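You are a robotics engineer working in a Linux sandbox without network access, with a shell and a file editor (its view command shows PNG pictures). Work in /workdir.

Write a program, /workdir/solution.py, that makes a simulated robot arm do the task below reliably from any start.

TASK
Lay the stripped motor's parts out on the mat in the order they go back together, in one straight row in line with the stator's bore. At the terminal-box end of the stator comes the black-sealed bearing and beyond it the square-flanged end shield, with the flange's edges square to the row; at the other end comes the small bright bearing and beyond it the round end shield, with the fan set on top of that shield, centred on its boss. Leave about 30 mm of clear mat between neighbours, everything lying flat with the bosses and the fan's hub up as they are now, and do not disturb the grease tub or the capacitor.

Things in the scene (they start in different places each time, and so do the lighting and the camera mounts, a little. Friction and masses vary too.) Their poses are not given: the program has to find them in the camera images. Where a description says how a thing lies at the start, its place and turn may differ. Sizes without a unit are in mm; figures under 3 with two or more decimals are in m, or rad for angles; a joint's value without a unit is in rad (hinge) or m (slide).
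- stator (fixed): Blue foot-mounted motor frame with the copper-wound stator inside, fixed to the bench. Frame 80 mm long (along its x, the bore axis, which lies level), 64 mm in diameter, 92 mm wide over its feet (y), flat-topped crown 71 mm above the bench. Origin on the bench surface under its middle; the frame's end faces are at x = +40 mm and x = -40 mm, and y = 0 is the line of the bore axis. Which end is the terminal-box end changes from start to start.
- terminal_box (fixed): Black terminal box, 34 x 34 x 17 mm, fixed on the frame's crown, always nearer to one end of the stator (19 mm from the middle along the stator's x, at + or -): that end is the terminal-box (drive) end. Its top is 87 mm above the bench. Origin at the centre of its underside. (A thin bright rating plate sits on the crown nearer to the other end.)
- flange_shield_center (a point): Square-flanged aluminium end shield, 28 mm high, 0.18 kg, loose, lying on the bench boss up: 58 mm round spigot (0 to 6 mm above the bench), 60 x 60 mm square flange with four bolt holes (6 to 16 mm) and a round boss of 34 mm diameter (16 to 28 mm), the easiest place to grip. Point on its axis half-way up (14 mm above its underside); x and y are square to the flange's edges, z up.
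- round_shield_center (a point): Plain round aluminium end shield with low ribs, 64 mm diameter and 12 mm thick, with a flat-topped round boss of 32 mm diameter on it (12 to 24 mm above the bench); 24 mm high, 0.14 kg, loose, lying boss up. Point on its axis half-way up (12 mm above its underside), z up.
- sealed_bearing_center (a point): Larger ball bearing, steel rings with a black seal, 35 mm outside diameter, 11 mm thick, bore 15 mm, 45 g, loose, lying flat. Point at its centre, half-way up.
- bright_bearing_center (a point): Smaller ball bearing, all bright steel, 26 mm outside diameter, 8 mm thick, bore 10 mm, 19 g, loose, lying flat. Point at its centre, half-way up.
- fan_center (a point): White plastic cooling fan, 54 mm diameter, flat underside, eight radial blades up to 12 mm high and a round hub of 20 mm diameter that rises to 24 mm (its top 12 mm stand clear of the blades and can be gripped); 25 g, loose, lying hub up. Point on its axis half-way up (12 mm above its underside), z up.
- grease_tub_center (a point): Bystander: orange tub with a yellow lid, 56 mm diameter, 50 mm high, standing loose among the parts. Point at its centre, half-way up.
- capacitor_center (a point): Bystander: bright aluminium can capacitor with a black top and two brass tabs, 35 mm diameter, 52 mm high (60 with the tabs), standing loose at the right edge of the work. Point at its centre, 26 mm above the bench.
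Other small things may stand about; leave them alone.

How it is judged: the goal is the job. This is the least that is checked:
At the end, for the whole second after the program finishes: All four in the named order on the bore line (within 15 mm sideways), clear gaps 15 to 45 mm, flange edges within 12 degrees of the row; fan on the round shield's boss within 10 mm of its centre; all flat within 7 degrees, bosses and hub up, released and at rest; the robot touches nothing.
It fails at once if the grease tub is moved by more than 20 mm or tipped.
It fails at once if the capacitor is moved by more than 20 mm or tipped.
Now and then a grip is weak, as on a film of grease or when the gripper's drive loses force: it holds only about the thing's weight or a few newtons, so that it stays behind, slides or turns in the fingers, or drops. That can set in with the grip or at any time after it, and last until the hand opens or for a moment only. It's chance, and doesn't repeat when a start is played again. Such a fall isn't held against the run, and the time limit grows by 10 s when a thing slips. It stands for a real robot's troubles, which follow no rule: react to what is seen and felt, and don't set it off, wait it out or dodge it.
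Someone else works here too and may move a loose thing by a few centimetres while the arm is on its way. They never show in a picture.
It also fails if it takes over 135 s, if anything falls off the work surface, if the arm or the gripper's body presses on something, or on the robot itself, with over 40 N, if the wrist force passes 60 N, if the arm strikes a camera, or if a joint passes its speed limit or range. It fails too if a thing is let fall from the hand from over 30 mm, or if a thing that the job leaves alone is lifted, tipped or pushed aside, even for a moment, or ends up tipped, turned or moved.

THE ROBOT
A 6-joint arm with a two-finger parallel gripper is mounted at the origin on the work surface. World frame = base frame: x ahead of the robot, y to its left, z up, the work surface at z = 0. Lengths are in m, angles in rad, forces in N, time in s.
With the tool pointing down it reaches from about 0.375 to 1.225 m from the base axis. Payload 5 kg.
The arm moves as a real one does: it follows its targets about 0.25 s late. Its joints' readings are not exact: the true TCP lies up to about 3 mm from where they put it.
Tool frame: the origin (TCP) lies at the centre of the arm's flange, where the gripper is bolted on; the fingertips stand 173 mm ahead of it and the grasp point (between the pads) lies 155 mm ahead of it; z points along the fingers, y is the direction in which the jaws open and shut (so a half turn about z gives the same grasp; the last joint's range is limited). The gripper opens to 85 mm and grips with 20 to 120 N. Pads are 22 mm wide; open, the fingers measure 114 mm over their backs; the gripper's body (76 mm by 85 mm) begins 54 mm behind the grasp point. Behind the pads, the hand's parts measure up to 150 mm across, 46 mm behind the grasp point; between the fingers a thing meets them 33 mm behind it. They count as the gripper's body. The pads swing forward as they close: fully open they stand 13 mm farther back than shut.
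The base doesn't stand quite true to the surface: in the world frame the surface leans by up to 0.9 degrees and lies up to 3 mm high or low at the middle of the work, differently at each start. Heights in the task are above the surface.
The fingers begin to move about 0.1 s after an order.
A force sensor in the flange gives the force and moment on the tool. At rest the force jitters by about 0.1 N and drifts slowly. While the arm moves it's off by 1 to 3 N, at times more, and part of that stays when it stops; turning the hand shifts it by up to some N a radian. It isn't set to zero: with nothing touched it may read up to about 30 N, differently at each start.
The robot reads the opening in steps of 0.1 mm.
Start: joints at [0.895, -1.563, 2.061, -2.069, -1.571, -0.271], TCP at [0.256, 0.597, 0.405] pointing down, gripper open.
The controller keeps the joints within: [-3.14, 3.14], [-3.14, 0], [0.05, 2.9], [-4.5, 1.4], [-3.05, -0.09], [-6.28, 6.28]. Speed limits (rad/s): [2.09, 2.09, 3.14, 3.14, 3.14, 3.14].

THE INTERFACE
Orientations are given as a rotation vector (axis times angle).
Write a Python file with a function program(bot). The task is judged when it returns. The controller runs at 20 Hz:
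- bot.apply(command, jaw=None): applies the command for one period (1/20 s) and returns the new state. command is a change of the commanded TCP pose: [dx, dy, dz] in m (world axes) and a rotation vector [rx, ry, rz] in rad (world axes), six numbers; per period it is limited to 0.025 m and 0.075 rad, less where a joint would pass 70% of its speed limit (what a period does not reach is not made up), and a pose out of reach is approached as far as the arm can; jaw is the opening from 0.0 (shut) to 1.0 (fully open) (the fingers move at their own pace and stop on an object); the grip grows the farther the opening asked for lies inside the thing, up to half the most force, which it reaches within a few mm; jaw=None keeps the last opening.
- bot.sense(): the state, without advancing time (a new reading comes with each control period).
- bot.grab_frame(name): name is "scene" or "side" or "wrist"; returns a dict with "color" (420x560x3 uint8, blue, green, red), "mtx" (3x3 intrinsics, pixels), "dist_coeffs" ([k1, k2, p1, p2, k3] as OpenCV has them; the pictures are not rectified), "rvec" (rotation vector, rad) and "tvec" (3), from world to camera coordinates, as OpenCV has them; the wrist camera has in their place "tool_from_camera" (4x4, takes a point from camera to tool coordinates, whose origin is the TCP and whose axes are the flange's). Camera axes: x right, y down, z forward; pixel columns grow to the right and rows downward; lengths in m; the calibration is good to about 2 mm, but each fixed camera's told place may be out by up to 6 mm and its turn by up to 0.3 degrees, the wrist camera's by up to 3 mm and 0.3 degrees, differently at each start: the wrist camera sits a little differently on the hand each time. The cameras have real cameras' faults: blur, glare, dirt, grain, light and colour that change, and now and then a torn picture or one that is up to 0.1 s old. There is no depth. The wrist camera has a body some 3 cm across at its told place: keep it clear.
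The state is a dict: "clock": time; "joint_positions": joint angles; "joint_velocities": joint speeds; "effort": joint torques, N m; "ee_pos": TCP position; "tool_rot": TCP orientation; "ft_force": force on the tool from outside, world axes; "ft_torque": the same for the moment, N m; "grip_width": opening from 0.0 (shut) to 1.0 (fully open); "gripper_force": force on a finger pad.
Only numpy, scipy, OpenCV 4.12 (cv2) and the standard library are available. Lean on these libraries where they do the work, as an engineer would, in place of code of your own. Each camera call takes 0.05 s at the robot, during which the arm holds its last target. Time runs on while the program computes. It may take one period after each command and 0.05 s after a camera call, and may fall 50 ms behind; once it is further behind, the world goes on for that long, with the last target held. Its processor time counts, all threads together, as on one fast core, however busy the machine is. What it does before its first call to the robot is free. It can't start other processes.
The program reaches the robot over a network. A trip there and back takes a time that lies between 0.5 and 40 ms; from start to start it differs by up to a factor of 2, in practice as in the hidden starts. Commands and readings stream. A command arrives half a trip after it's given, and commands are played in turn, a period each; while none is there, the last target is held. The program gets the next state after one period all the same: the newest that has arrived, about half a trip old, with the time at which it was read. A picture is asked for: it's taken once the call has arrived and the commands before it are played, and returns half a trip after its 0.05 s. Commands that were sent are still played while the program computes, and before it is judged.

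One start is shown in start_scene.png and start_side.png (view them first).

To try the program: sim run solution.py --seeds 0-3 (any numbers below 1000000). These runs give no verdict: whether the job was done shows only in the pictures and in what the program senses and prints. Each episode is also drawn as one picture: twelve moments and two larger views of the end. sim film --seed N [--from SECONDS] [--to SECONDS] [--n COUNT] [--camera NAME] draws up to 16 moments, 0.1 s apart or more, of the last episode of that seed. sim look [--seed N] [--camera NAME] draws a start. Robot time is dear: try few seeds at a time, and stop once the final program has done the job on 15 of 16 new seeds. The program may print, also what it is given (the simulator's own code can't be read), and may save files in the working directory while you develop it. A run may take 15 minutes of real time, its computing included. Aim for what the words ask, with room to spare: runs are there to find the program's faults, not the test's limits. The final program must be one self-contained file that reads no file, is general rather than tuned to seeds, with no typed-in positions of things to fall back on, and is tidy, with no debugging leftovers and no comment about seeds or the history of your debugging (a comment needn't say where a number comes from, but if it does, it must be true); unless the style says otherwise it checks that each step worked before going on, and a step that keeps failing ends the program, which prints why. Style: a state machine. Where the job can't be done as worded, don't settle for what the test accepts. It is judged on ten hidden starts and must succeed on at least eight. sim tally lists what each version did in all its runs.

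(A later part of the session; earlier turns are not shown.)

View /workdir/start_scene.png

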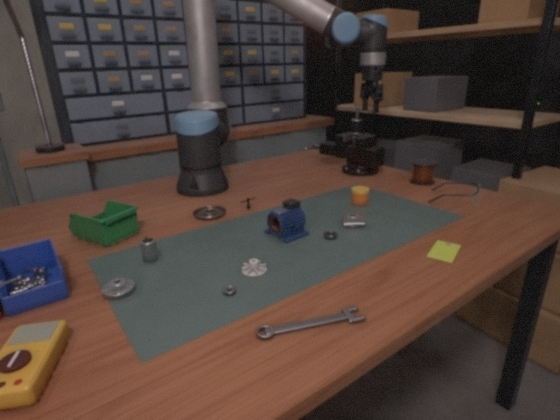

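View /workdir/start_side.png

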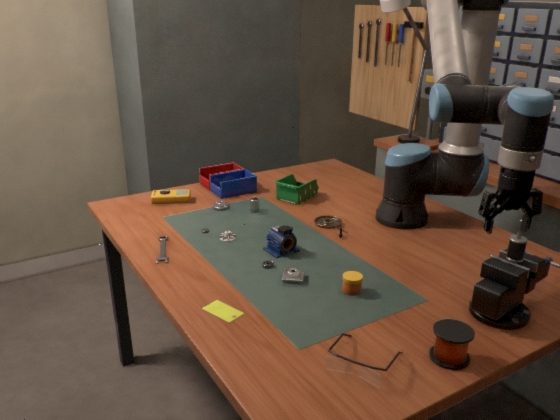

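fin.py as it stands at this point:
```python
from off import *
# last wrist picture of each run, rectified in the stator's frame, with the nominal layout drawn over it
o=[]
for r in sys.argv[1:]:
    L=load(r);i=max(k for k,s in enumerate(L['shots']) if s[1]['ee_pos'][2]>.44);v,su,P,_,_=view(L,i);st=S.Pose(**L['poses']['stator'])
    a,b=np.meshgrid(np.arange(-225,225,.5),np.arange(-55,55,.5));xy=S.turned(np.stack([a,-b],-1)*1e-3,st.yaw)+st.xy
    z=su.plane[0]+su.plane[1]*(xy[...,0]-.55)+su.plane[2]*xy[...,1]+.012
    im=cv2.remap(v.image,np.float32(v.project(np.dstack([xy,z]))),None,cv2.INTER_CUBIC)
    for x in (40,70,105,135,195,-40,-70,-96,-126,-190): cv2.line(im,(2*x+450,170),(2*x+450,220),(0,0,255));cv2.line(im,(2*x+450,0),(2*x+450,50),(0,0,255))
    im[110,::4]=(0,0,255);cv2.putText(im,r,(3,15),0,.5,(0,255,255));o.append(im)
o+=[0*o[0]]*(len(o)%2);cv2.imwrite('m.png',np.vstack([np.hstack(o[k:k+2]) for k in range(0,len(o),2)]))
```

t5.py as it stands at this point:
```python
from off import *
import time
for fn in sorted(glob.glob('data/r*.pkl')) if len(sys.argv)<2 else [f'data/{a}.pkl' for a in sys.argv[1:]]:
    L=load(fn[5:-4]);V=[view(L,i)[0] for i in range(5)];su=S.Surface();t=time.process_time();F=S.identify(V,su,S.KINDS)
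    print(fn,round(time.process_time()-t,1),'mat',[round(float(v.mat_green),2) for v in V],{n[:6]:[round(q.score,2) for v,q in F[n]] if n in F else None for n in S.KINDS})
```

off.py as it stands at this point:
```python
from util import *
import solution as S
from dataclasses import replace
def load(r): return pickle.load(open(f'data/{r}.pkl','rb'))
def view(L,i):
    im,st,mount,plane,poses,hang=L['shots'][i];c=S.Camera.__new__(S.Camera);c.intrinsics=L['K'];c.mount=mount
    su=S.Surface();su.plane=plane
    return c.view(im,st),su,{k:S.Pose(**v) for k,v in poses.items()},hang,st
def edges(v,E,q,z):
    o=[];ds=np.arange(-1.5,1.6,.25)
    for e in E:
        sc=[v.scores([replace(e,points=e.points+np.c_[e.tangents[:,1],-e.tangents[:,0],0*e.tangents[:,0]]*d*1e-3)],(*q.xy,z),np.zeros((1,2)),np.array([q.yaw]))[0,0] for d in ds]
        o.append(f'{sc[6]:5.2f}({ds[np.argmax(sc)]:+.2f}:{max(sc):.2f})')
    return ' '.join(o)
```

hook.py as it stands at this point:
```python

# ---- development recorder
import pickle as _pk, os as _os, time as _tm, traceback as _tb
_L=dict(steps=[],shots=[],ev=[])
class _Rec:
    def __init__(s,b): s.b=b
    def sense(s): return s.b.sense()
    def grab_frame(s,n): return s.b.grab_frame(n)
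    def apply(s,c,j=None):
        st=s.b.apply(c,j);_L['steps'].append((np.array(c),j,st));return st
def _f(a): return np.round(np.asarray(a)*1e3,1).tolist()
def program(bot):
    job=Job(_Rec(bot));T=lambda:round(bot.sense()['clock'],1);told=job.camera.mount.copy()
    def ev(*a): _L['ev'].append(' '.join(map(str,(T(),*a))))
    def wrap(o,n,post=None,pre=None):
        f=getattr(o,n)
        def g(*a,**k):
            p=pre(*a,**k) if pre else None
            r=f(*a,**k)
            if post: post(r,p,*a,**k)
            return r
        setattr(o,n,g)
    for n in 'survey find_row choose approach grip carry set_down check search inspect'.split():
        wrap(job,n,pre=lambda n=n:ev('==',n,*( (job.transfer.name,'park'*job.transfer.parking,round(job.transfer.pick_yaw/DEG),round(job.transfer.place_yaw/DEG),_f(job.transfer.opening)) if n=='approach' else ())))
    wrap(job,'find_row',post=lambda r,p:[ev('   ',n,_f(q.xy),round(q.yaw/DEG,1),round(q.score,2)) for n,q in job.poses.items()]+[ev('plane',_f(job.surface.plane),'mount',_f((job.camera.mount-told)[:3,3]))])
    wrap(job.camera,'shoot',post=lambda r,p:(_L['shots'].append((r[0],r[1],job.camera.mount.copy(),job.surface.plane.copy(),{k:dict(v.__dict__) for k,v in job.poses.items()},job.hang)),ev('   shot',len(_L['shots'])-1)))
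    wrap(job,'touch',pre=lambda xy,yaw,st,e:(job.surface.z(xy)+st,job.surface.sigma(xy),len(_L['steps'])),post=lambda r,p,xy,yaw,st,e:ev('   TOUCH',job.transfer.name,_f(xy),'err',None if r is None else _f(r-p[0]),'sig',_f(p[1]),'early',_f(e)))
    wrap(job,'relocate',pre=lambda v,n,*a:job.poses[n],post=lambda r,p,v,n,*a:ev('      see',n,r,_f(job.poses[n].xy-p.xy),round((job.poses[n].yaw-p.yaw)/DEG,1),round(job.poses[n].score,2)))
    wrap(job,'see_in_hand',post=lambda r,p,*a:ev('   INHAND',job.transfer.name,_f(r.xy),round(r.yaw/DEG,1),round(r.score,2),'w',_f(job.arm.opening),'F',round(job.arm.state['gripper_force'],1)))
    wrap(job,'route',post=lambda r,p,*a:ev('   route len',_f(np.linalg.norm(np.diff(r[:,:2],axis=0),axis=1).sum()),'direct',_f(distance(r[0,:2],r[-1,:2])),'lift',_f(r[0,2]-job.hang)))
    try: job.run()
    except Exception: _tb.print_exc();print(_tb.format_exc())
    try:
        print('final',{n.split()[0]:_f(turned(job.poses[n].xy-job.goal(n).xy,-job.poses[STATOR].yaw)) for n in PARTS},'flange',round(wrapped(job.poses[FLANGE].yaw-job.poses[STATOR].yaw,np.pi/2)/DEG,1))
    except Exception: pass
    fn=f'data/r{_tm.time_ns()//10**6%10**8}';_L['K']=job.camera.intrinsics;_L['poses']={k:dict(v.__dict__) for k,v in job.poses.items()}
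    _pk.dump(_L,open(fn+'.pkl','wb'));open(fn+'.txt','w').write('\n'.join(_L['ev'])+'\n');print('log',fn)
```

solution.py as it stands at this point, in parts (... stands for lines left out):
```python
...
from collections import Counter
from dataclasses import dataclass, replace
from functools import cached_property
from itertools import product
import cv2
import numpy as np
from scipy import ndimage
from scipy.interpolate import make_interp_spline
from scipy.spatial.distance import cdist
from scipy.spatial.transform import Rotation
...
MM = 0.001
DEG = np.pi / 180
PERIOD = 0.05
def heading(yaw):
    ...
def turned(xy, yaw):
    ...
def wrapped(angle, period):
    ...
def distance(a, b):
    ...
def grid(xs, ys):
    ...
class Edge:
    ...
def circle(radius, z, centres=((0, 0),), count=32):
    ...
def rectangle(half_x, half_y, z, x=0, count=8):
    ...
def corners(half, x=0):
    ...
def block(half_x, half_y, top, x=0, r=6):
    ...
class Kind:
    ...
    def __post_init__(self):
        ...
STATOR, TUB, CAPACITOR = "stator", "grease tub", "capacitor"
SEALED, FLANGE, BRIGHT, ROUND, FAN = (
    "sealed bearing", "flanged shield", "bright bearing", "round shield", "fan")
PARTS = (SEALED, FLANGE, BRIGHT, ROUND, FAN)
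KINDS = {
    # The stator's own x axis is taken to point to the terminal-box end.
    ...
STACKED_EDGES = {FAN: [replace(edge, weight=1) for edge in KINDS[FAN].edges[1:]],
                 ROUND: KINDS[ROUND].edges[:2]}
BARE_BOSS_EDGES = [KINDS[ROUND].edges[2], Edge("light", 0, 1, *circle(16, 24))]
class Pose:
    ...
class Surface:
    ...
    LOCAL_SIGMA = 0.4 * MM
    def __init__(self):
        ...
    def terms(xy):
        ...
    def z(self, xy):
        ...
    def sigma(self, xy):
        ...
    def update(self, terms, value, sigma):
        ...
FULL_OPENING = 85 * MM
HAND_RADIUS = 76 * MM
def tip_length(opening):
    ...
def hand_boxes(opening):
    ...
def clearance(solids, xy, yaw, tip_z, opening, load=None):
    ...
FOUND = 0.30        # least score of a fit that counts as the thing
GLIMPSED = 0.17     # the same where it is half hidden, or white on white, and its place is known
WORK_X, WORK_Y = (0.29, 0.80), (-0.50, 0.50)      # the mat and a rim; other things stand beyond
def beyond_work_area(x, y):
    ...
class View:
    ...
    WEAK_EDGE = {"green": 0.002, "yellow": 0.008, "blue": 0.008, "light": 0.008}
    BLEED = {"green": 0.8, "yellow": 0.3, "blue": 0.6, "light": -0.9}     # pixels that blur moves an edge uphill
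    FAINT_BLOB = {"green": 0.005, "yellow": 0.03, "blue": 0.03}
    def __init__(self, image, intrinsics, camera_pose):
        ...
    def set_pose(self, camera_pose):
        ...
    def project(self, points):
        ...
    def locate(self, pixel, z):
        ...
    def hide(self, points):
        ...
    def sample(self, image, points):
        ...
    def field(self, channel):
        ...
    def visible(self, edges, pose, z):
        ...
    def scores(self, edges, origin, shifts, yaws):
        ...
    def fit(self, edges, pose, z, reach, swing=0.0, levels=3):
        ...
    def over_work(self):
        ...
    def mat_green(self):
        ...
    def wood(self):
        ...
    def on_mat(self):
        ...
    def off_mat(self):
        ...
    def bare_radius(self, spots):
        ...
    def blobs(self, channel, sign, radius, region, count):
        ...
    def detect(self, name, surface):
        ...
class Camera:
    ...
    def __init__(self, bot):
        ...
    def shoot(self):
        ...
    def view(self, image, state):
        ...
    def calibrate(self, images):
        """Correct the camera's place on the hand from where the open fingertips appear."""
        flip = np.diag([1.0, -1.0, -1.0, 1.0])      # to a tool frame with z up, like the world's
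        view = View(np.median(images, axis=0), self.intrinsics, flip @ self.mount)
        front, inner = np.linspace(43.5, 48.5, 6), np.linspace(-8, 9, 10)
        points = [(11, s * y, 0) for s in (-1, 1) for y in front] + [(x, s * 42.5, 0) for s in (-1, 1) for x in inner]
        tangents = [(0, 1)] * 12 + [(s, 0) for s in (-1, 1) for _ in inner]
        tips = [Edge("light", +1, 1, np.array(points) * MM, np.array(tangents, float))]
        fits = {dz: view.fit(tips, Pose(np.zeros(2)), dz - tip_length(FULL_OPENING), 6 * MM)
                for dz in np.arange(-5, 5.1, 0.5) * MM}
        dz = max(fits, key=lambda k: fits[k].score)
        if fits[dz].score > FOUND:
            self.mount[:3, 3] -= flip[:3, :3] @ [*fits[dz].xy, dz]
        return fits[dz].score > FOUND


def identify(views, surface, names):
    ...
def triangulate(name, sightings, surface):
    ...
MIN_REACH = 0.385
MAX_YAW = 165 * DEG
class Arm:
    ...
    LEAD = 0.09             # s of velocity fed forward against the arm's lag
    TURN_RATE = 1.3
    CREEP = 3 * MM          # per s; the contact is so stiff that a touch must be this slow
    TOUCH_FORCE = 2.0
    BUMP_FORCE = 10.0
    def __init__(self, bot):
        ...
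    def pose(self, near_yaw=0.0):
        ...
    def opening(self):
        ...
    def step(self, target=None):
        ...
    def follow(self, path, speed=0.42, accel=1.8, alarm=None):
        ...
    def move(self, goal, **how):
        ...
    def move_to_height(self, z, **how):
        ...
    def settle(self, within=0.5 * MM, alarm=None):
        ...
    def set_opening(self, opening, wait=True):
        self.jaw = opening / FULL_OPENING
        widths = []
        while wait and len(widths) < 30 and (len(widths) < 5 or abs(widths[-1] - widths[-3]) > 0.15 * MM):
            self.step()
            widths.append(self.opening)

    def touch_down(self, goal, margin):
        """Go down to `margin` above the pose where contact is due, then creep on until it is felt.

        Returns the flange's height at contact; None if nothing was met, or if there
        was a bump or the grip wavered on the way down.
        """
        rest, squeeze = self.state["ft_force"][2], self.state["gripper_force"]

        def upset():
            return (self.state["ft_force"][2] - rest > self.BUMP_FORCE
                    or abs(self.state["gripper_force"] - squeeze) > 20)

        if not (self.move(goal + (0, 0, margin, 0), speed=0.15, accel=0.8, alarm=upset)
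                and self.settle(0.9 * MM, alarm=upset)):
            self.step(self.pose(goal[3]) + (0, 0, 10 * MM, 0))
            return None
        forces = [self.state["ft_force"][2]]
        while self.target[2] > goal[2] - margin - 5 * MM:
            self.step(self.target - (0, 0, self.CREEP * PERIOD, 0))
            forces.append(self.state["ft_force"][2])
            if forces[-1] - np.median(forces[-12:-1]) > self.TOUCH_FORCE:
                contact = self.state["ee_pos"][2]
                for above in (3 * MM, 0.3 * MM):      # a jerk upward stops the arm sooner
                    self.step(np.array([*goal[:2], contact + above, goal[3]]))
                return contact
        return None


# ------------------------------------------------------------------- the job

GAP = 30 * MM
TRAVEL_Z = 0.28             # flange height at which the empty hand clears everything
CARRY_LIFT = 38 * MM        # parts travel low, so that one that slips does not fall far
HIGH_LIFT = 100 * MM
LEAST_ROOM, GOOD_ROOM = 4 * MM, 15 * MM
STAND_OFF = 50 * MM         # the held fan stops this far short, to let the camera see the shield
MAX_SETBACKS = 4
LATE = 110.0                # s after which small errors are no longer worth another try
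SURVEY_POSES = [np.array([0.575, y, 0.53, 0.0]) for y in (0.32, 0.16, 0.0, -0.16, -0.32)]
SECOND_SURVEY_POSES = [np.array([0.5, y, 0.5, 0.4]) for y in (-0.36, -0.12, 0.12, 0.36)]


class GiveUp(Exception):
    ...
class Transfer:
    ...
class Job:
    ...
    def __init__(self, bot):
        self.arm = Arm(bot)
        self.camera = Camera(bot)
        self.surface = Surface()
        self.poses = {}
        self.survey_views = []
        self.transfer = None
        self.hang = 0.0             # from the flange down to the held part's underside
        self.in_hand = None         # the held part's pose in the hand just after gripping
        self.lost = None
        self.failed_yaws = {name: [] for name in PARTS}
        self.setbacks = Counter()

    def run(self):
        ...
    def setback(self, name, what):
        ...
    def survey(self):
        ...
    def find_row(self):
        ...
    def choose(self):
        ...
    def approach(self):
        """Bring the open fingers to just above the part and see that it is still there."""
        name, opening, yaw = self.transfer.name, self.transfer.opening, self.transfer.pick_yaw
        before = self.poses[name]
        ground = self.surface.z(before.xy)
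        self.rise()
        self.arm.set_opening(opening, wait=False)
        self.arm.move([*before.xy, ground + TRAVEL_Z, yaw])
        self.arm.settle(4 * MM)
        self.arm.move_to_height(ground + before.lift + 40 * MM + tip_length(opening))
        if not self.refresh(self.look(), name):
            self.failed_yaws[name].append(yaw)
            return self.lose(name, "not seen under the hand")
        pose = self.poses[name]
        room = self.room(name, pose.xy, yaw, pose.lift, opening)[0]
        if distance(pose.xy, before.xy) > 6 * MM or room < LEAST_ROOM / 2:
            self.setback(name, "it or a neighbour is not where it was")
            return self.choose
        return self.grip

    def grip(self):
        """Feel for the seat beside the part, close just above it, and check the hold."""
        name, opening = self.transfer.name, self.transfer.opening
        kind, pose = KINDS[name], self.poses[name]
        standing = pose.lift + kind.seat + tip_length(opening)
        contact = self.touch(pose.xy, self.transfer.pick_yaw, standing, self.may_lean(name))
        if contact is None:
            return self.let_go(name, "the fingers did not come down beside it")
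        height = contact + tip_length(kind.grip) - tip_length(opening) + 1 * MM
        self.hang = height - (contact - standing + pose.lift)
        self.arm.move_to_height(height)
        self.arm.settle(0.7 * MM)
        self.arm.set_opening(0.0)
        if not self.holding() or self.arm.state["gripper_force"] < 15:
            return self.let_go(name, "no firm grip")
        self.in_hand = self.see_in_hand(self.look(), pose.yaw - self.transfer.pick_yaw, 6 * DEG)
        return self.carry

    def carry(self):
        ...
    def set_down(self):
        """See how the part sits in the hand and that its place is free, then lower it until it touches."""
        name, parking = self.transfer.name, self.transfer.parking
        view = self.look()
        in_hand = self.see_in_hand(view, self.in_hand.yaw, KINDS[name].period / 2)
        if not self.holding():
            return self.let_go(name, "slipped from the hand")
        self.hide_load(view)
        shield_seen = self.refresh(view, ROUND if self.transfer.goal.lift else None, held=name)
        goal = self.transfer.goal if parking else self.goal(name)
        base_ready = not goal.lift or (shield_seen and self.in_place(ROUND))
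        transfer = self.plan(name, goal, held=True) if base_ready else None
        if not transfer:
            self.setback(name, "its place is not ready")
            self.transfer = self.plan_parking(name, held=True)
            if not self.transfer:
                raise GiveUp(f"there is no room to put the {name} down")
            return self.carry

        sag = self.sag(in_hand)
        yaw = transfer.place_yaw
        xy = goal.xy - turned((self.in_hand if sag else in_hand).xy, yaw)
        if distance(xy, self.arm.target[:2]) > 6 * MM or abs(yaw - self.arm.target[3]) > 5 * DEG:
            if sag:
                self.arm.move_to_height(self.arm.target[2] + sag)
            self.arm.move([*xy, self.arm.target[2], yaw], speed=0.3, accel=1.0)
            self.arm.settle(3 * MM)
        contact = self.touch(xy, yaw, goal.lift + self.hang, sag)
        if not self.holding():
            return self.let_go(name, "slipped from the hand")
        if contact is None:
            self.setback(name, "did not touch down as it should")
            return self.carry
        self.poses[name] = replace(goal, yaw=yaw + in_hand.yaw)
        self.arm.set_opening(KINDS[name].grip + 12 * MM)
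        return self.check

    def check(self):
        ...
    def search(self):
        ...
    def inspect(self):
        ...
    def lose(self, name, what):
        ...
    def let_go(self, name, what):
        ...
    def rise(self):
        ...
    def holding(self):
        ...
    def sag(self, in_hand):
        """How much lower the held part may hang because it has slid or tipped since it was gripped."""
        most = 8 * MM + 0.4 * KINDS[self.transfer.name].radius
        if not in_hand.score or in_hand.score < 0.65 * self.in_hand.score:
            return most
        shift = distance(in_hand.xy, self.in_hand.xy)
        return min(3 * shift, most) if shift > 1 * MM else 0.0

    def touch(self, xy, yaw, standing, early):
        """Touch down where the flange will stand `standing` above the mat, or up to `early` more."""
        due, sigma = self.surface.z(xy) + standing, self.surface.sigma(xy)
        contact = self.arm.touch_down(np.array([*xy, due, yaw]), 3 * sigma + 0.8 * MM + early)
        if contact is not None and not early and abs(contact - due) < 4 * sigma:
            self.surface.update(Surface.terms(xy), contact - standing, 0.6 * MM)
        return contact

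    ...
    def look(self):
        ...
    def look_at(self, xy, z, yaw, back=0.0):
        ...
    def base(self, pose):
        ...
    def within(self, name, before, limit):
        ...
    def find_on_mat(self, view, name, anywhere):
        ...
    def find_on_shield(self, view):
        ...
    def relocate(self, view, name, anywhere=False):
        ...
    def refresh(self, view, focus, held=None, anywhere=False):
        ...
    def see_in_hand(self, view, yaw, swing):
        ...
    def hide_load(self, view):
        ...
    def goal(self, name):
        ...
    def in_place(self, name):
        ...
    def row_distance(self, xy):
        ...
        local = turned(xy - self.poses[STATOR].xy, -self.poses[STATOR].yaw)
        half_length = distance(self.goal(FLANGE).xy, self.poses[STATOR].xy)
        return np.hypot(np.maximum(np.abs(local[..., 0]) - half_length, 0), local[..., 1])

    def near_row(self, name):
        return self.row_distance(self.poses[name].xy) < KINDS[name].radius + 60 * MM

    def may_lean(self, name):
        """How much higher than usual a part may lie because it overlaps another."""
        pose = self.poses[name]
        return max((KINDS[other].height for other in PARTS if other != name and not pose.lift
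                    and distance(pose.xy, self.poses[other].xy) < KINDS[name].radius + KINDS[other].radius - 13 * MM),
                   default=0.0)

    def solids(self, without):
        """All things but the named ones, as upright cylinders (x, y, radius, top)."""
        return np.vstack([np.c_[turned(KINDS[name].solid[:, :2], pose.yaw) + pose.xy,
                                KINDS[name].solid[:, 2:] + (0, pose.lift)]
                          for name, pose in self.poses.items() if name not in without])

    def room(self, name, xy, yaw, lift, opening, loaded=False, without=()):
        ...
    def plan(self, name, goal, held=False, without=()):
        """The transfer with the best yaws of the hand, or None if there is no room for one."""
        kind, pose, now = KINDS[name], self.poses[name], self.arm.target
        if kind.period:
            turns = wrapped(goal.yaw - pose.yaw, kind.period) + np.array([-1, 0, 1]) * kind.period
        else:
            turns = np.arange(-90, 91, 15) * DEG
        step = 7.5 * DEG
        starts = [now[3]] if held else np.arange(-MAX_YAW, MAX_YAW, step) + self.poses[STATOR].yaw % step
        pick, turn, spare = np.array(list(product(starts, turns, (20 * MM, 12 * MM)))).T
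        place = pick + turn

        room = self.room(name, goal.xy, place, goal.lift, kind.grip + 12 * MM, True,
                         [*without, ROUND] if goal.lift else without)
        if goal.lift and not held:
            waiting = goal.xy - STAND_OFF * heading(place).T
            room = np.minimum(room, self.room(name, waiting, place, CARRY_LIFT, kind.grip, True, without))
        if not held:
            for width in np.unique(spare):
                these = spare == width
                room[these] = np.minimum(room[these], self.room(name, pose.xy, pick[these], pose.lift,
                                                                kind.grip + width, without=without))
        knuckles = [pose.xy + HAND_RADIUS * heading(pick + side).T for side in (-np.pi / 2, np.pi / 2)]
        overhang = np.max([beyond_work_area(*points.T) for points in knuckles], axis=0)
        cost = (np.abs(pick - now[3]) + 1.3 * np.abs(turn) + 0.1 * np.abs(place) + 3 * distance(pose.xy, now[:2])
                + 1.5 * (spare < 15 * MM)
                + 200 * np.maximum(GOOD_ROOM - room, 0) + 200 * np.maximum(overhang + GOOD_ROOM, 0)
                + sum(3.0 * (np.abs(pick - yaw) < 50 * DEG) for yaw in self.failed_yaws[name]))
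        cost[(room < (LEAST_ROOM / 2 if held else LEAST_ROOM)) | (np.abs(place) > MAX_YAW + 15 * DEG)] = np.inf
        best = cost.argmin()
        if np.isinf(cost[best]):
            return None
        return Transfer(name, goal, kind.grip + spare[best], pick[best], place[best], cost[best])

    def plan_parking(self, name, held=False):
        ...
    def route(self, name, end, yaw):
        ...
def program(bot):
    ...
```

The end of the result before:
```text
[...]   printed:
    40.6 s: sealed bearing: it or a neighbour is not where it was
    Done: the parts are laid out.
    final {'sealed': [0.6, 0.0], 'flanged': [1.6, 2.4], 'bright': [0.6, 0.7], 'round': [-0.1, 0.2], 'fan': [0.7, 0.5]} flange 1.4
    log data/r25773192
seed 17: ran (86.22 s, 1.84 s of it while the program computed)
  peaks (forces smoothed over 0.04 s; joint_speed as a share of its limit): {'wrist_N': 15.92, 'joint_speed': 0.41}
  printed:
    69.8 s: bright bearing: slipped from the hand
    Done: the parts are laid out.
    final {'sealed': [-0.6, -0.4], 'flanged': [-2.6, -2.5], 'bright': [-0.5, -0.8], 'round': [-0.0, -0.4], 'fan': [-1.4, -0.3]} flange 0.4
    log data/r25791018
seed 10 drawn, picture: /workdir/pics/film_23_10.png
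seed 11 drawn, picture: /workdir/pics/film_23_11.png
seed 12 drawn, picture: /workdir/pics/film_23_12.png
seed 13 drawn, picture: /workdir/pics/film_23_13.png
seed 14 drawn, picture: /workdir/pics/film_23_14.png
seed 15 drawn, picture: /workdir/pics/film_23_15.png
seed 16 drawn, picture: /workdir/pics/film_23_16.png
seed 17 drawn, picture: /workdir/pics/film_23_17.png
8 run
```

```bash
cd /workdir; python3 fin.py $(ls data/r*.pkl | cut -c6-14); cp m.png m1.png; python3 t5.py; cat data/r*.txt | grep TOUCH | awk '{e=$(NF-4);s=$(NF-2); if ($NF>0 || e/s>1.7 || e/s<-1.7) print}'; for f in data/r*.txt; do grep -m1 TOUCH $f; grep plane $f; done;  grep -h False data/r*.txt; grep -E 'flanged|shot' data/r25773192.txt | tail -32;  grep -E 'flanged|shot' data/r25791018.txt | tail -42; grep -h route data/r*.txt | awk '$NF>60'
```

View /workdir/m1.png

```text
data/r25608884.pkl 1.7 mat [0.12, 0.13, 0.13, 0.14, 0.13] {'stator': [0.35, 0.44, 0.49, 0.51], 'grease': [0.54, 0.55, 0.58], 'capaci': [0.47, 0.51], 'sealed': [0.26, 0.54, 0.54, 0.57], 'bright': [0.57, 0.62, 0.62, 0.64], 'flange': [0.29, 0.53, 0.57, 0.58], 'round ': [0.38, 0.54, 0.59], 'fan': [0.6, 0.6, 0.62, 0.65]}
data/r25617566.pkl 1.7 mat [0.13, 0.14, 0.14, 0.14, 0.14] {'stator': [0.41, 0.45, 0.51, 0.52], 'grease': [0.47, 0.49, 0.53], 'capaci': [0.62, 0.62], 'sealed': [0.45, 0.55, 0.56, 0.61, 0.62], 'bright': [0.6, 0.63], 'flange': [0.58, 0.61, 0.62], 'round ': [0.47, 0.6, 0.65], 'fan': [0.54, 0.6, 0.6, 0.66]}
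data/r25625819.pkl 1.8 mat [0.12, 0.12, 0.13, 0.12, 0.12] {'stator': [0.35, 0.47, 0.48, 0.52], 'grease': [0.41, 0.56, 0.59], 'capaci': [0.54, 0.57], 'sealed': [0.5, 0.55, 0.57], 'bright': [0.59, 0.65], 'flange': [0.49, 0.58, 0.62, 0.63], 'round ': [0.37, 0.66, 0.69], 'fan': [0.56, 0.59, 0.63, 0.65]}
data/r25642104.pkl 1.8 mat [0.12, 0.12, 0.12, 0.12, 0.11] {'stator': [0.25, 0.41, 0.45, 0.48], 'grease': [0.48, 0.52, 0.58], 'capaci': [0.43, 0.55], 'sealed': [0.54, 0.58, 0.58, 0.62], 'bright': [0.56, 0.58, 0.62], 'flange': [0.47, 0.53, 0.55], 'round ': [0.64, 0.65, 0.66], 'fan': [0.61, 0.62, 0.65]}
data/r25729702.pkl 2.1 mat [0.11, 0.12, 0.12, 0.12, 0.11] {'stator': [0.27, 0.36, 0.39, 0.43], 'grease': [0.56, 0.59, 0.6], 'capaci': [0.26, 0.48], 'sealed': [0.51, 0.57, 0.58], 'bright': [0.61, 0.64], 'flange': [0.54, 0.56, 0.57, 0.58, 0.61], 'round ': [0.6, 0.61, 0.62, 0.67], 'fan': [0.58, 0.59, 0.62]}
data/r25739428.pkl 1.9 mat [0.18, 0.19, 0.2, 0.19, 0.19] {'stator': [0.29, 0.31, 0.41, 0.54], 'grease': [0.5, 0.51, 0.57], 'capaci': [0.4, 0.45], 'sealed': [0.23, 0.51, 0.56, 0.63, 0.64], 'bright': [0.59, 0.6, 0.6, 0.64, 0.66], 'flange': [0.42, 0.45, 0.58], 'round ': [0.62, 0.68, 0.71, 0.71], 'fan': [0.57, 0.62, 0.68]}
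data/r25773192.pkl 1.8 mat [0.11, 0.12, 0.13, 0.13, 0.13] {'stator': [0.12, 0.34, 0.43, 0.44, 0.57], 'grease': [0.37, 0.51, 0.55, 0.56], 'capaci': [0.55, 0.62], 'sealed': [0.55, 0.59, 0.6], 'bright': [0.54], 'flange': [0.54, 0.6, 0.6], 'round ': [0.44, 0.6, 0.66, 0.7, 0.73], 'fan': [0.34, 0.57, 0.6]}
data/r25791018.pkl 1.8 mat [0.05, 0.06, 0.06, 0.06, 0.05] {'stator': [0.14, 0.38, 0.38, 0.46], 'grease': [0.43, 0.5], 'capaci': [0.52, 0.54], 'sealed': [0.3, 0.49, 0.51, 0.51], 'bright': [0.58, 0.62, 0.64], 'flange': [0.46, 0.59, 0.61], 'round ': [0.35, 0.58], 'fan': [0.52, 0.56, 0.57, 0.61]}
28.1    TOUCH round shield [517.9, -132.9] err 8.3 sig 1.0 early 20.8
64.7    TOUCH sealed bearing [421.5, -156.0] err 4.8 sig 0.5 early 8.2
57.2    TOUCH sealed bearing [446.9, -56.5] err 0.1 sig 0.8 early 15.0
70.1    TOUCH flanged shield [442.3, -133.3] err 3.7 sig 0.6 early 7.4
18.7    TOUCH round shield [418.1, -277.5] err -0.9 sig 2.6 early 0.0
12.3 plane [-4.5, 3.2, -8.2] mount [4.2, -1.0, 0.0]
18.6    TOUCH round shield [651.8, -217.2] err 0.5 sig 2.5 early 0.0
12.8 plane [-0.5, 7.0, -6.9] mount [0.8, 0.5, 2.5]
18.5    TOUCH flanged shield [629.8, -112.1] err -0.3 sig 2.3 early 0.0
12.9 plane [-2.1, -1.5, 4.0] mount [1.7, -1.3, 2.5]
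19.0    TOUCH round shield [610.8, 224.7] err -0.3 sig 2.4 early 0.0
12.7 plane [-0.6, -5.0, 5.9] mount [3.5, 2.7, -1.0]
17.5    TOUCH round shield [555.4, 153.3] err -1.1 sig 2.2 early 0.0
11.7 plane [-0.8, 8.0, -3.9] mount [3.4, -0.6, 0.0]
17.7    TOUCH round shield [595.3, 149.2] err -0.4 sig 2.2 early 0.0
11.9 plane [-3.6, 3.3, 10.5] mount [1.5, 2.8, 2.0]
17.5    TOUCH round shield [649.8, -2.3] err -0.4 sig 2.2 early 0.0
11.8 plane [1.1, -3.0, -7.6] mount [3.8, 0.7, 1.5]
17.8    TOUCH round shield [519.0, 248.3] err 0.4 sig 2.7 early 0.0
11.7 plane [-0.0, 6.3, 9.1] mount [0.3, 1.0, 2.0]
27.8       see sealed bearing False [0.0, 0.0] 0.0 0.57
13.9    shot 6
18.5    shot 7
22.0    shot 8
26.2    shot 9
28.3    shot 10
32.0    shot 11
35.0    shot 12
38.8    shot 13
40.8    shot 14
42.8    shot 15
46.2    shot 16
50.2    shot 17
58.7    shot 18
58.9 == approach flanged shield  87 118 54.0
60.8    shot 19
61.1       see flanged shield True [-1.9, 3.9] 0.2 0.41
63.8    TOUCH flanged shield [415.6, -241.4] err -0.8 sig 1.2 early 0.0
64.8    shot 20
64.8    INHAND flanged shield [-0.2, 0.1] -120.0 0.45 w 31.2 F 58.3
66.9    shot 21
67.0    INHAND flanged shield [2.3, -0.2] -121.8 0.4 w 30.6 F 59.5
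70.1    TOUCH flanged shield [442.3, -133.3] err 3.7 sig 0.6 early 7.4
71.5    shot 22
71.5       see flanged shield True [-0.1, 0.0] 1.3 0.53
73.5    shot 23
76.6    shot 24
79.8    shot 25
83.0    shot 26
85.4    shot 27
85.4       see flanged shield True [2.1, -3.2] 0.0 0.47
86.8    shot 28
86.8       see flanged shield True [0.3, 1.4] 0.0 0.62
3.9    shot 1
5.2    shot 2
6.4    shot 3
7.7    shot 4
11.7    shot 5
11.7     flanged shield [640.9, 158.6] -29.8 0.61
13.9    shot 6
18.7    shot 7
22.3    shot 8
27.0    shot 9
29.2    shot 10
33.3    shot 11
36.5    shot 12
40.4    shot 13
40.4 == approach flanged shield  87 114 54.0
42.8    shot 14
42.8       see flanged shield True [-1.3, 4.1] 0.4 0.52
44.7    TOUCH flanged shield [639.6, 162.7] err 0.1 sig 0.6 early 0.0
45.7    shot 15
45.7    INHAND flanged shield [0.2, -0.4] -116.7 0.52 w 31.2 F 58.8
47.8    shot 16
47.9    INHAND flanged shield [0.4, -0.0] -116.7 0.54 w 31.1 F 59.5
49.6    TOUCH flanged shield [500.0, 160.6] err 0.6 sig 0.6 early 0.0
51.1    shot 17
51.1       see flanged shield True [0.4, -0.2] 0.0 0.52
53.8    shot 18
56.7    shot 19
59.4    shot 20
59.4       see flanged shield True [0.9, 0.0] 0.4 0.51
62.6    shot 21
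62.6       see flanged shield True [1.1, -0.2] 0.3 0.6
65.0    shot 22
68.1    shot 23
70.8    shot 24
72.6    shot 25
75.5    shot 26
77.7    shot 27
81.0    shot 28
83.3    shot 29
83.3       see flanged shield True [1.7, -3.2] 0.0 0.44
84.7    shot 30
84.7       see flanged shield True [0.3, 0.7] 0.4 0.59
```

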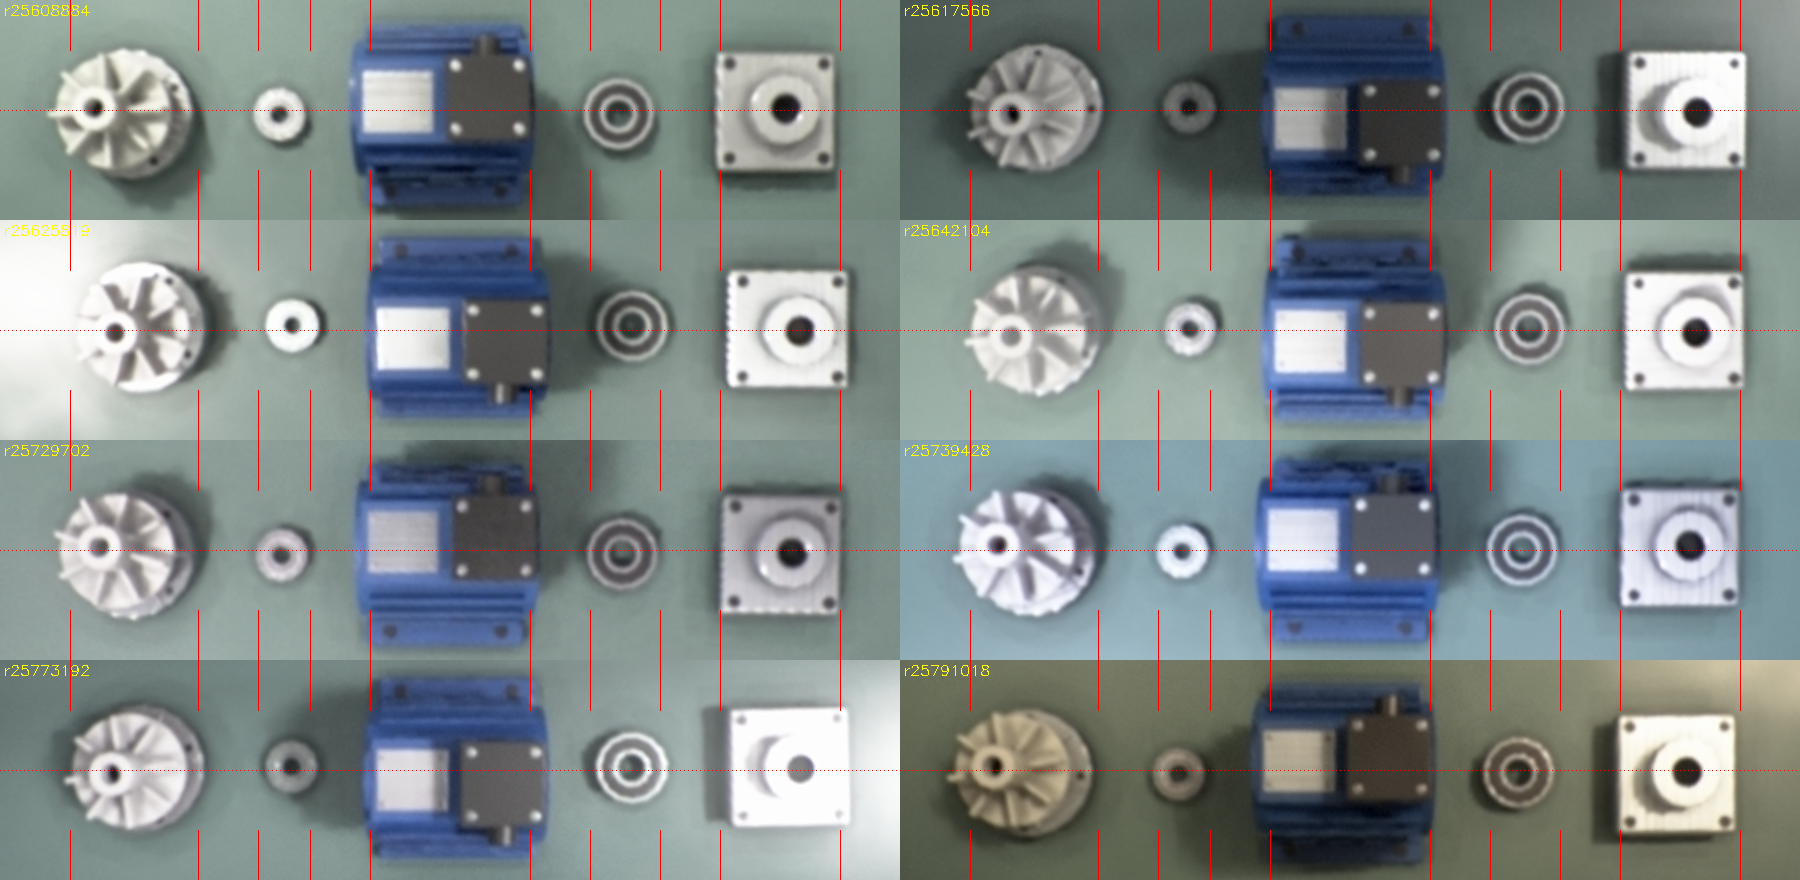

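```bash
cd /workdir; cat > t6.py <<'E'
from off import *
B=[]
for fn in sorted(glob.glob('data/r*.pkl')):
    L=load(fn[5:-4]);P={k:S.Pose(**v) for k,v in L['poses'].items()};rows=[];val=[]
    for i in range(len(L['shots'])):
        v,su,Pi,_,st=view(L,i);q=P['stator'];K=S.KINDS['stator'];z=su.z(q.xy)
        if i==5:
            a=v.fit(K.edges,q,z,.004,.05).score;b=v.fit(K.edges,replace(q,yaw=q.yaw+np.pi),z,.012,.1).score
        if i>=5 and v.visible(K.edges,q,z)>.99 or i<5 and abs(v.eye[1]-q.xy[1])<.1:
            f=v.fit(K.edges,q,z,.006,.03);Rm=R.from_rotvec(st['tool_rot']).as_matrix()
            if f.score>.35 and np.linalg.norm(f.xy-v.eye[:2])<.16: rows.append(np.c_[np.eye(2),Rm[:2,:2]]);val.append(f.xy)
    x=np.linalg.lstsq(np.vstack(rows),np.hstack(val),rcond=None)[0];B.append(x[2:]*1e3)
    w=np.array([[s['grip_width']*85,s['gripper_force'],s['clock']] for c,j,s in L['steps']]);held=(w[1:,1]>55)&(w[:-1,1]>55);d=np.abs(np.diff(w[:,0]))
    print(fn,len(rows),'tool-frame bias',B[-1].round(1),'end scores',round(a,2),round(b,2),'width steps',[(round(t,1),round(x,1)) for t,x in zip(w[1:,2][held&(d>.15)].tolist(),d[held&(d>.15)].tolist())])
print(np.mean(B,0),np.std(B,0))
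E
python3 t6.py; grep -E 'INHAND' data/r*.txt | grep -B1 -A1 -E 'w (2[0-1]|28|30|31.[3-9]|1[0-5])' | head -30; grep -B6 'early 15' data/r*.txt
```

```text
data/r25608884.pkl 3 tool-frame bias [1.6 1.9] end scores 0.56 0.13 width steps []
data/r25617566.pkl 5 tool-frame bias [1.  0.2] end scores 0.54 0.14 width steps []
data/r25625819.pkl 4 tool-frame bias [2.1 0.1] end scores 0.53 0.13 width steps []
data/r25642104.pkl 4 tool-frame bias [1.2 0.4] end scores 0.55 0.15 width steps []
data/r25729702.pkl 2 tool-frame bias [ 2.  -0.3] end scores 0.59 0.11 width steps []
data/r25739428.pkl 2 tool-frame bias [0.9 0.2] end scores 0.58 0.13 width steps []
data/r25773192.pkl 4 tool-frame bias [2.1 0.5] end scores 0.58 0.15 width steps []
data/r25791018.pkl 3 tool-frame bias [1.7 1. ] end scores 0.54 0.15 width steps []
[1.5893 0.5076] [0.4694 0.6179]
data/r25773192.txt:64.8    INHAND flanged shield [-0.2, 0.1] -120.0 0.45 w 31.2 F 58.3
data/r25773192.txt:67.0    INHAND flanged shield [2.3, -0.2] -121.8 0.4 w 30.6 F 59.5
data/r25773192.txt:76.6    INHAND bright bearing [0.4, 0.2] -86.5 0.37 w 22.3 F 58.5
data/r25773192.txt-46.2    INHAND sealed bearing [0.4, 0.0] -86.5 0.5 w 32.0 F 59.0
data/r25773192.txt-46.2 == carry
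data/r25773192.txt-46.3    route len 576.0 direct 407.4 lift 36.4
data/r25773192.txt-50.0 == set_down
data/r25773192.txt-50.2    shot 17
data/r25773192.txt-50.2    INHAND sealed bearing [0.9, 0.4] -86.5 0.31 w 32.0 F 59.5
data/r25773192.txt:57.2    TOUCH sealed bearing [446.9, -56.5] err 0.1 sig 0.8 early 15.0
```

```bash
cd /workdir; python3 - <<'E'
s=open('solution.py').read()
def rep(a,b):
    global s
    assert s.count(a)==1,(s.count(a),a)
    s=s.replace(a,b)
rep('''        front, inner = np.linspace(43.5, 48.5, 6), np.linspace(-8, 9, 10)
        points = [(11, s * y, 0) for s in (-1, 1) for y in front] + [(x, s * 42.5, 0) for s in (-1, 1) for x in inner]
        tangents = [(0, 1)] * 12 + [(s, 0) for s in (-1, 1) for _ in inner]
        tips = [Edge("light", +1, 1, np.array(points) * MM, np.array(tangents, float))]
''','''        front = [(9.4, side * y, 0, 0, 1) for side in (-1, 1) for y in np.linspace(43.5, 48.5, 6)]
        inner = [(x, side * 42.5, 0, side, 0) for side in (-1, 1) for x in np.linspace(-9, 7.5, 10)]
        points, tangents = np.hsplit(np.array(front + inner), [3])
        tips = [Edge("light", +1, 1, points * MM, tangents)]
''')
rep('''    def touch_down(self, goal, margin):''','''    def touch_down(self, goal, margin, opening):''')
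rep('''        Returns the flange's height at contact; None if nothing was met, or if there
        was a bump or the grip wavered on the way down.
        """
        rest, squeeze = self.state["ft_force"][2], self.state["gripper_force"]

        def upset():
            return (self.state["ft_force"][2] - rest > self.BUMP_FORCE
                    or abs(self.state["gripper_force"] - squeeze) > 20)
''','''        Returns the flange's height at contact. Returns None if nothing was met, or if on the
        way down there was a bump or the fingers left `opening`, as they do when a part slides.
        """
        rest = self.state["ft_force"][2]

        def upset():
            return self.state["ft_force"][2] - rest > self.BUMP_FORCE or abs(self.opening - opening) > 0.25 * MM
''')
rep("def touch(self, xy, yaw, standing, early):","def touch(self, xy, yaw, standing, early, opening):")
rep("3 * sigma + 0.8 * MM + early)","3 * sigma + 0.8 * MM + early, opening)")
rep('''        contact = self.touch(pose.xy, self.transfer.pick_yaw, standing, self.may_lean(name))
''','''        self.lean = self.may_lean(name)
        contact = self.touch(pose.xy, self.transfer.pick_yaw, standing, self.lean, self.arm.opening)
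''')
rep('''        self.lost = None
''','''        self.lean = 0.0             # how far off `hang` may be because the part lay askew
        self.lost = None
''')
rep("before.lift + 40 * MM + tip_length(opening))","before.lift + self.may_lean(name) + 40 * MM + tip_length(opening))")
rep('''        view = self.look()
        in_hand =''','''        view, opening = self.look(), self.arm.opening
        in_hand =''')
rep("goal.lift + self.hang, sag)","goal.lift + self.hang, sag, opening)")
rep("        return min(3 * shift, most) if shift > 1 * MM else 0.0","        return max(self.lean, min(3 * shift, most) if shift > 1 * MM else 0.0)")
a=s.index("    def may_lean(");b=s.index("    def solids(")
s=s[:a]+'''    def may_lean(self, name):
        """How much higher than usual a part may lie because it overlaps another."""
        pose = self.poses[name]
        others = [other for other in PARTS if other != name and not self.poses[other].lift]
        gap = min(distance(pose.xy, self.poses[other].xy) - KINDS[other].radius for other in others)
        return 16 * MM if gap < KINDS[name].radius - MM and not pose.lift else 0.0

'''+s[b:]
rep("STAND_OFF = 50 * MM ","STAND_OFF = 62 * MM ")
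rep('''        if goal.lift and not held:
            waiting = goal.xy - STAND_OFF * heading(place).T
            room = np.minimum(room, self.room(name, waiting, place, CARRY_LIFT, kind.grip, True, without))
''','''        over_part = False
        if goal.lift and not held:
            waiting = goal.xy - STAND_OFF * heading(place).T
            room = np.minimum(room, self.room(name, waiting, place, CARRY_LIFT, kind.grip, True, without))
            over_part = self.room(name, waiting, place, 0.0, kind.grip, True, [ROUND]) < 0
''')
rep("+ 1.5 * (spare < 15 * MM)","+ 1.5 * (spare < 15 * MM) + 2.0 * over_part")
open('solution.py','w').write(s)
h=open('hook.py').read().replace("xy,yaw,st,e:","xy,yaw,st,e,o:")
open('hook.py','w').write(h)
# fault injection: first swap the two bearings' places; or put the round shield (and fan) 25 mm off
inj='''
_goal=Job.goal;_choose=Job.choose;_ph={'on':True}
def _g(self,n):
    if _ph['on'] and MODE=='swap' and n in (SEALED,BRIGHT):
        p=_goal(self,SEALED if n==BRIGHT else BRIGHT);return replace(p,xy=p.xy+(p.xy-self.poses[STATOR].xy)*0.08)
    p=_goal(self,n)
    if _ph['on'] and MODE=='stack' and n==ROUND: return replace(p,xy=p.xy+(0.025,0))
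    return p
def _c(self):
    if _ph['on']:
        for n in ((SEALED,BRIGHT) if MODE=='swap' else (ROUND,FAN)):
            if not self.in_place(n):
                self.transfer=self.plan(n,self.goal(n));return self.approach
        _ph['on']=False;print('phase 2 at',self.arm.state['clock'])
    return _choose(self)
Job.goal=_g;Job.choose=_c
'''
for m in ('swap','stack'): open(f'inj_{m}.py','w').write(s+f"MODE='{m}'\n"+inj+h.replace("    def ev(*a): _L['ev'].append(' '.join(map(str,(T(),*a))))","    def ev(*a):\n        _L['ev'].append(' '.join(map(str,(T(),*a))))\n        if 'approach' in a or 'TOUCH' in a[0]: print(_L['ev'][-1])"))
E
mv data/r* old; sim run inj_swap.py --seeds 18; sim run inj_stack.py --seeds 19
```

```text
seed 18: ran (110.52 s, 1.23 s of it while the program computed)
  peaks (forces smoothed over 0.04 s; joint_speed as a share of its limit): {'wrist_N': 12.41, 'joint_speed': 0.43}; upsets: ['sealed_bearing was moved 35 mm at 11.8 s']
  printed:
    11.3 == approach sealed bearing  80 80 55.0
    13.2 s: sealed bearing: it or a neighbour is not where it was
    13.3 == approach sealed bearing  80 80 55.0
    19.7    TOUCH sealed bearing [494.6, 309.9] err -0.3 sig 2.9 early 0.0
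    26.8    TOUCH sealed bearing [568.8, 38.6] err -1.4 sig 1.3 early 0.0
    28.3 == approach bright bearing  80 80 46.0
    32.2    TOUCH bright bearing [659.1, -103.1] err 1.0 sig 1.0 early 0.0
    39.2    TOUCH bright bearing [599.8, 219.4] err -0.7 sig 0.7 early 0.0
    phase 2 at 40.5083
    40.7 == approach flanged shield  80 81 54.0
    44.5    TOUCH flanged shield [708.4, -10.5] err 0.7 sig 0.7 early 0.0
    49.9    TOUCH flanged shield [612.1, 288.4] err 1.0 sig 0.7 early 0.0
    51.3 == approach round shield  28 28 52.0
    55.6    TOUCH round shield [694.3, 112.9] err 0.0 sig 0.6 early 0.0
    60.5    TOUCH round shield [557.6, -29.1] err 0.7 sig 0.6 early 0.0
    62.0 == approach fan  28 28 40.0
    66.4    TOUCH fan [575.0, -314.4] err -0.4 sig 0.8 early 0.0
    72.0    TOUCH fan [557.4, -29.3] err 0.3 sig 0.5 early 0.0
    73.5 == approach sealed bearing park 80 20 55.0
    77.5    TOUCH sealed bearing [568.8, 38.4] err 0.2 sig 0.5 early 0.0
    82.7    TOUCH sealed bearing [490.0, 139.7] err 0.7 sig 0.5 early 0.0
    84.0 s: sealed bearing: put aside
    84.1 == approach bright bearing  80 80 46.0
    88.4    TOUCH bright bearing [599.9, 219.8] err 0.1 sig 0.5 early 0.0
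    94.2    TOUCH bright bearing [570.3, 44.5] err 0.5 sig 0.4 early 0.0
    95.7 == approach sealed bearing  20 80 55.0
    100.0    TOUCH sealed bearing [490.0, 139.6] err -0.1 sig 0.5 early 0.0
    105.4    TOUCH sealed bearing [598.7, 212.7] err 0.4 sig 0.5 early 0.0
    Done: the parts are laid out.
    final {'sealed': [-0.3, 0.1], 'flanged': [-0.4, -0.3], 'bright': [-0.2, -0.3], 'round': [0.5, -0.5], 'fan': [-0.8, 0.6]} flange -0.6
    log data/r26119814
seed 18 drawn, picture: /workdir/pics/film_24_18.png
1 run
seed 19: ran (112.82 s, 1.46 s of it while the program computed)
  peaks (forces smoothed over 0.04 s; joint_speed as a share of its limit): {'wrist_N': 11.56, 'joint_speed': 0.42}
  printed:
    11.7 == approach round shield  87 87 52.0
    17.8    TOUCH round shield [663.8, -154.4] err -1.0 sig 2.3 early 0.0
    23.2    TOUCH round shield [502.3, -7.5] err 1.4 sig 1.3 early 0.0
    24.6 == approach fan  87 87 40.0
    30.9    TOUCH fan [476.5, 424.8] err -0.9 sig 2.0 early 0.0
    38.5    TOUCH fan [502.1, -7.6] err -1.0 sig 0.6 early 0.0
    phase 2 at 39.6167
    39.8 == approach fan park 87 87 40.0
    42.7    TOUCH fan [502.0, -8.2] err 0.3 sig 0.5 early 0.0
    47.1    TOUCH fan [589.8, 9.8] err 0.2 sig 0.5 early 0.0
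    48.4 s: fan: put aside
    48.6 == approach round shield  87 87 52.0
    52.0    TOUCH round shield [502.3, -8.0] err 0.3 sig 0.5 early 0.0
    54.5    TOUCH round shield [477.4, -7.6] err None sig 0.5 early 0.0
    54.5 s: round shield: did not touch down as it should
    61.4    TOUCH round shield [476.9, -7.6] err 7.5 sig 0.5 early 20.8
    63.0 == approach fan  87 87 40.0
    66.5    TOUCH fan [590.0, 10.2] err -0.1 sig 0.5 early 0.0
    71.8    TOUCH fan [477.2, -7.4] err 0.5 sig 0.5 early 0.0
    73.1 == approach flanged shield  87 109 54.0
    77.2    TOUCH flanged shield [531.0, -252.0] err -0.2 sig 0.6 early 0.0
    84.5    TOUCH flanged shield [533.5, 310.4] err 0.5 sig 0.6 early 0.0
    85.9 == approach sealed bearing  80 80 55.0
    90.5    TOUCH sealed bearing [629.4, -62.3] err -0.1 sig 0.5 early 0.0
    97.0    TOUCH sealed bearing [519.8, 234.1] err 0.1 sig 0.5 early 0.0
    98.5 == approach bright bearing  80 80 46.0
    102.9    TOUCH bright bearing [697.5, -18.3] err -0.2 sig 0.6 early 0.0
    107.7    TOUCH bright bearing [490.6, 66.0] err 0.5 sig 0.5 early 0.0
    Done: the parts are laid out.
    final {'sealed': [-0.1, 0.1], 'flanged': [-0.2, 0.3], 'bright': [-0.2, -0.4], 'round': [0.0, 0.2], 'fan': [-0.3, -0.4]} flange 0.0
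    log data/r26280334
seed 19 drawn, picture: /workdir/pics/film_25_19.png
1 run
```

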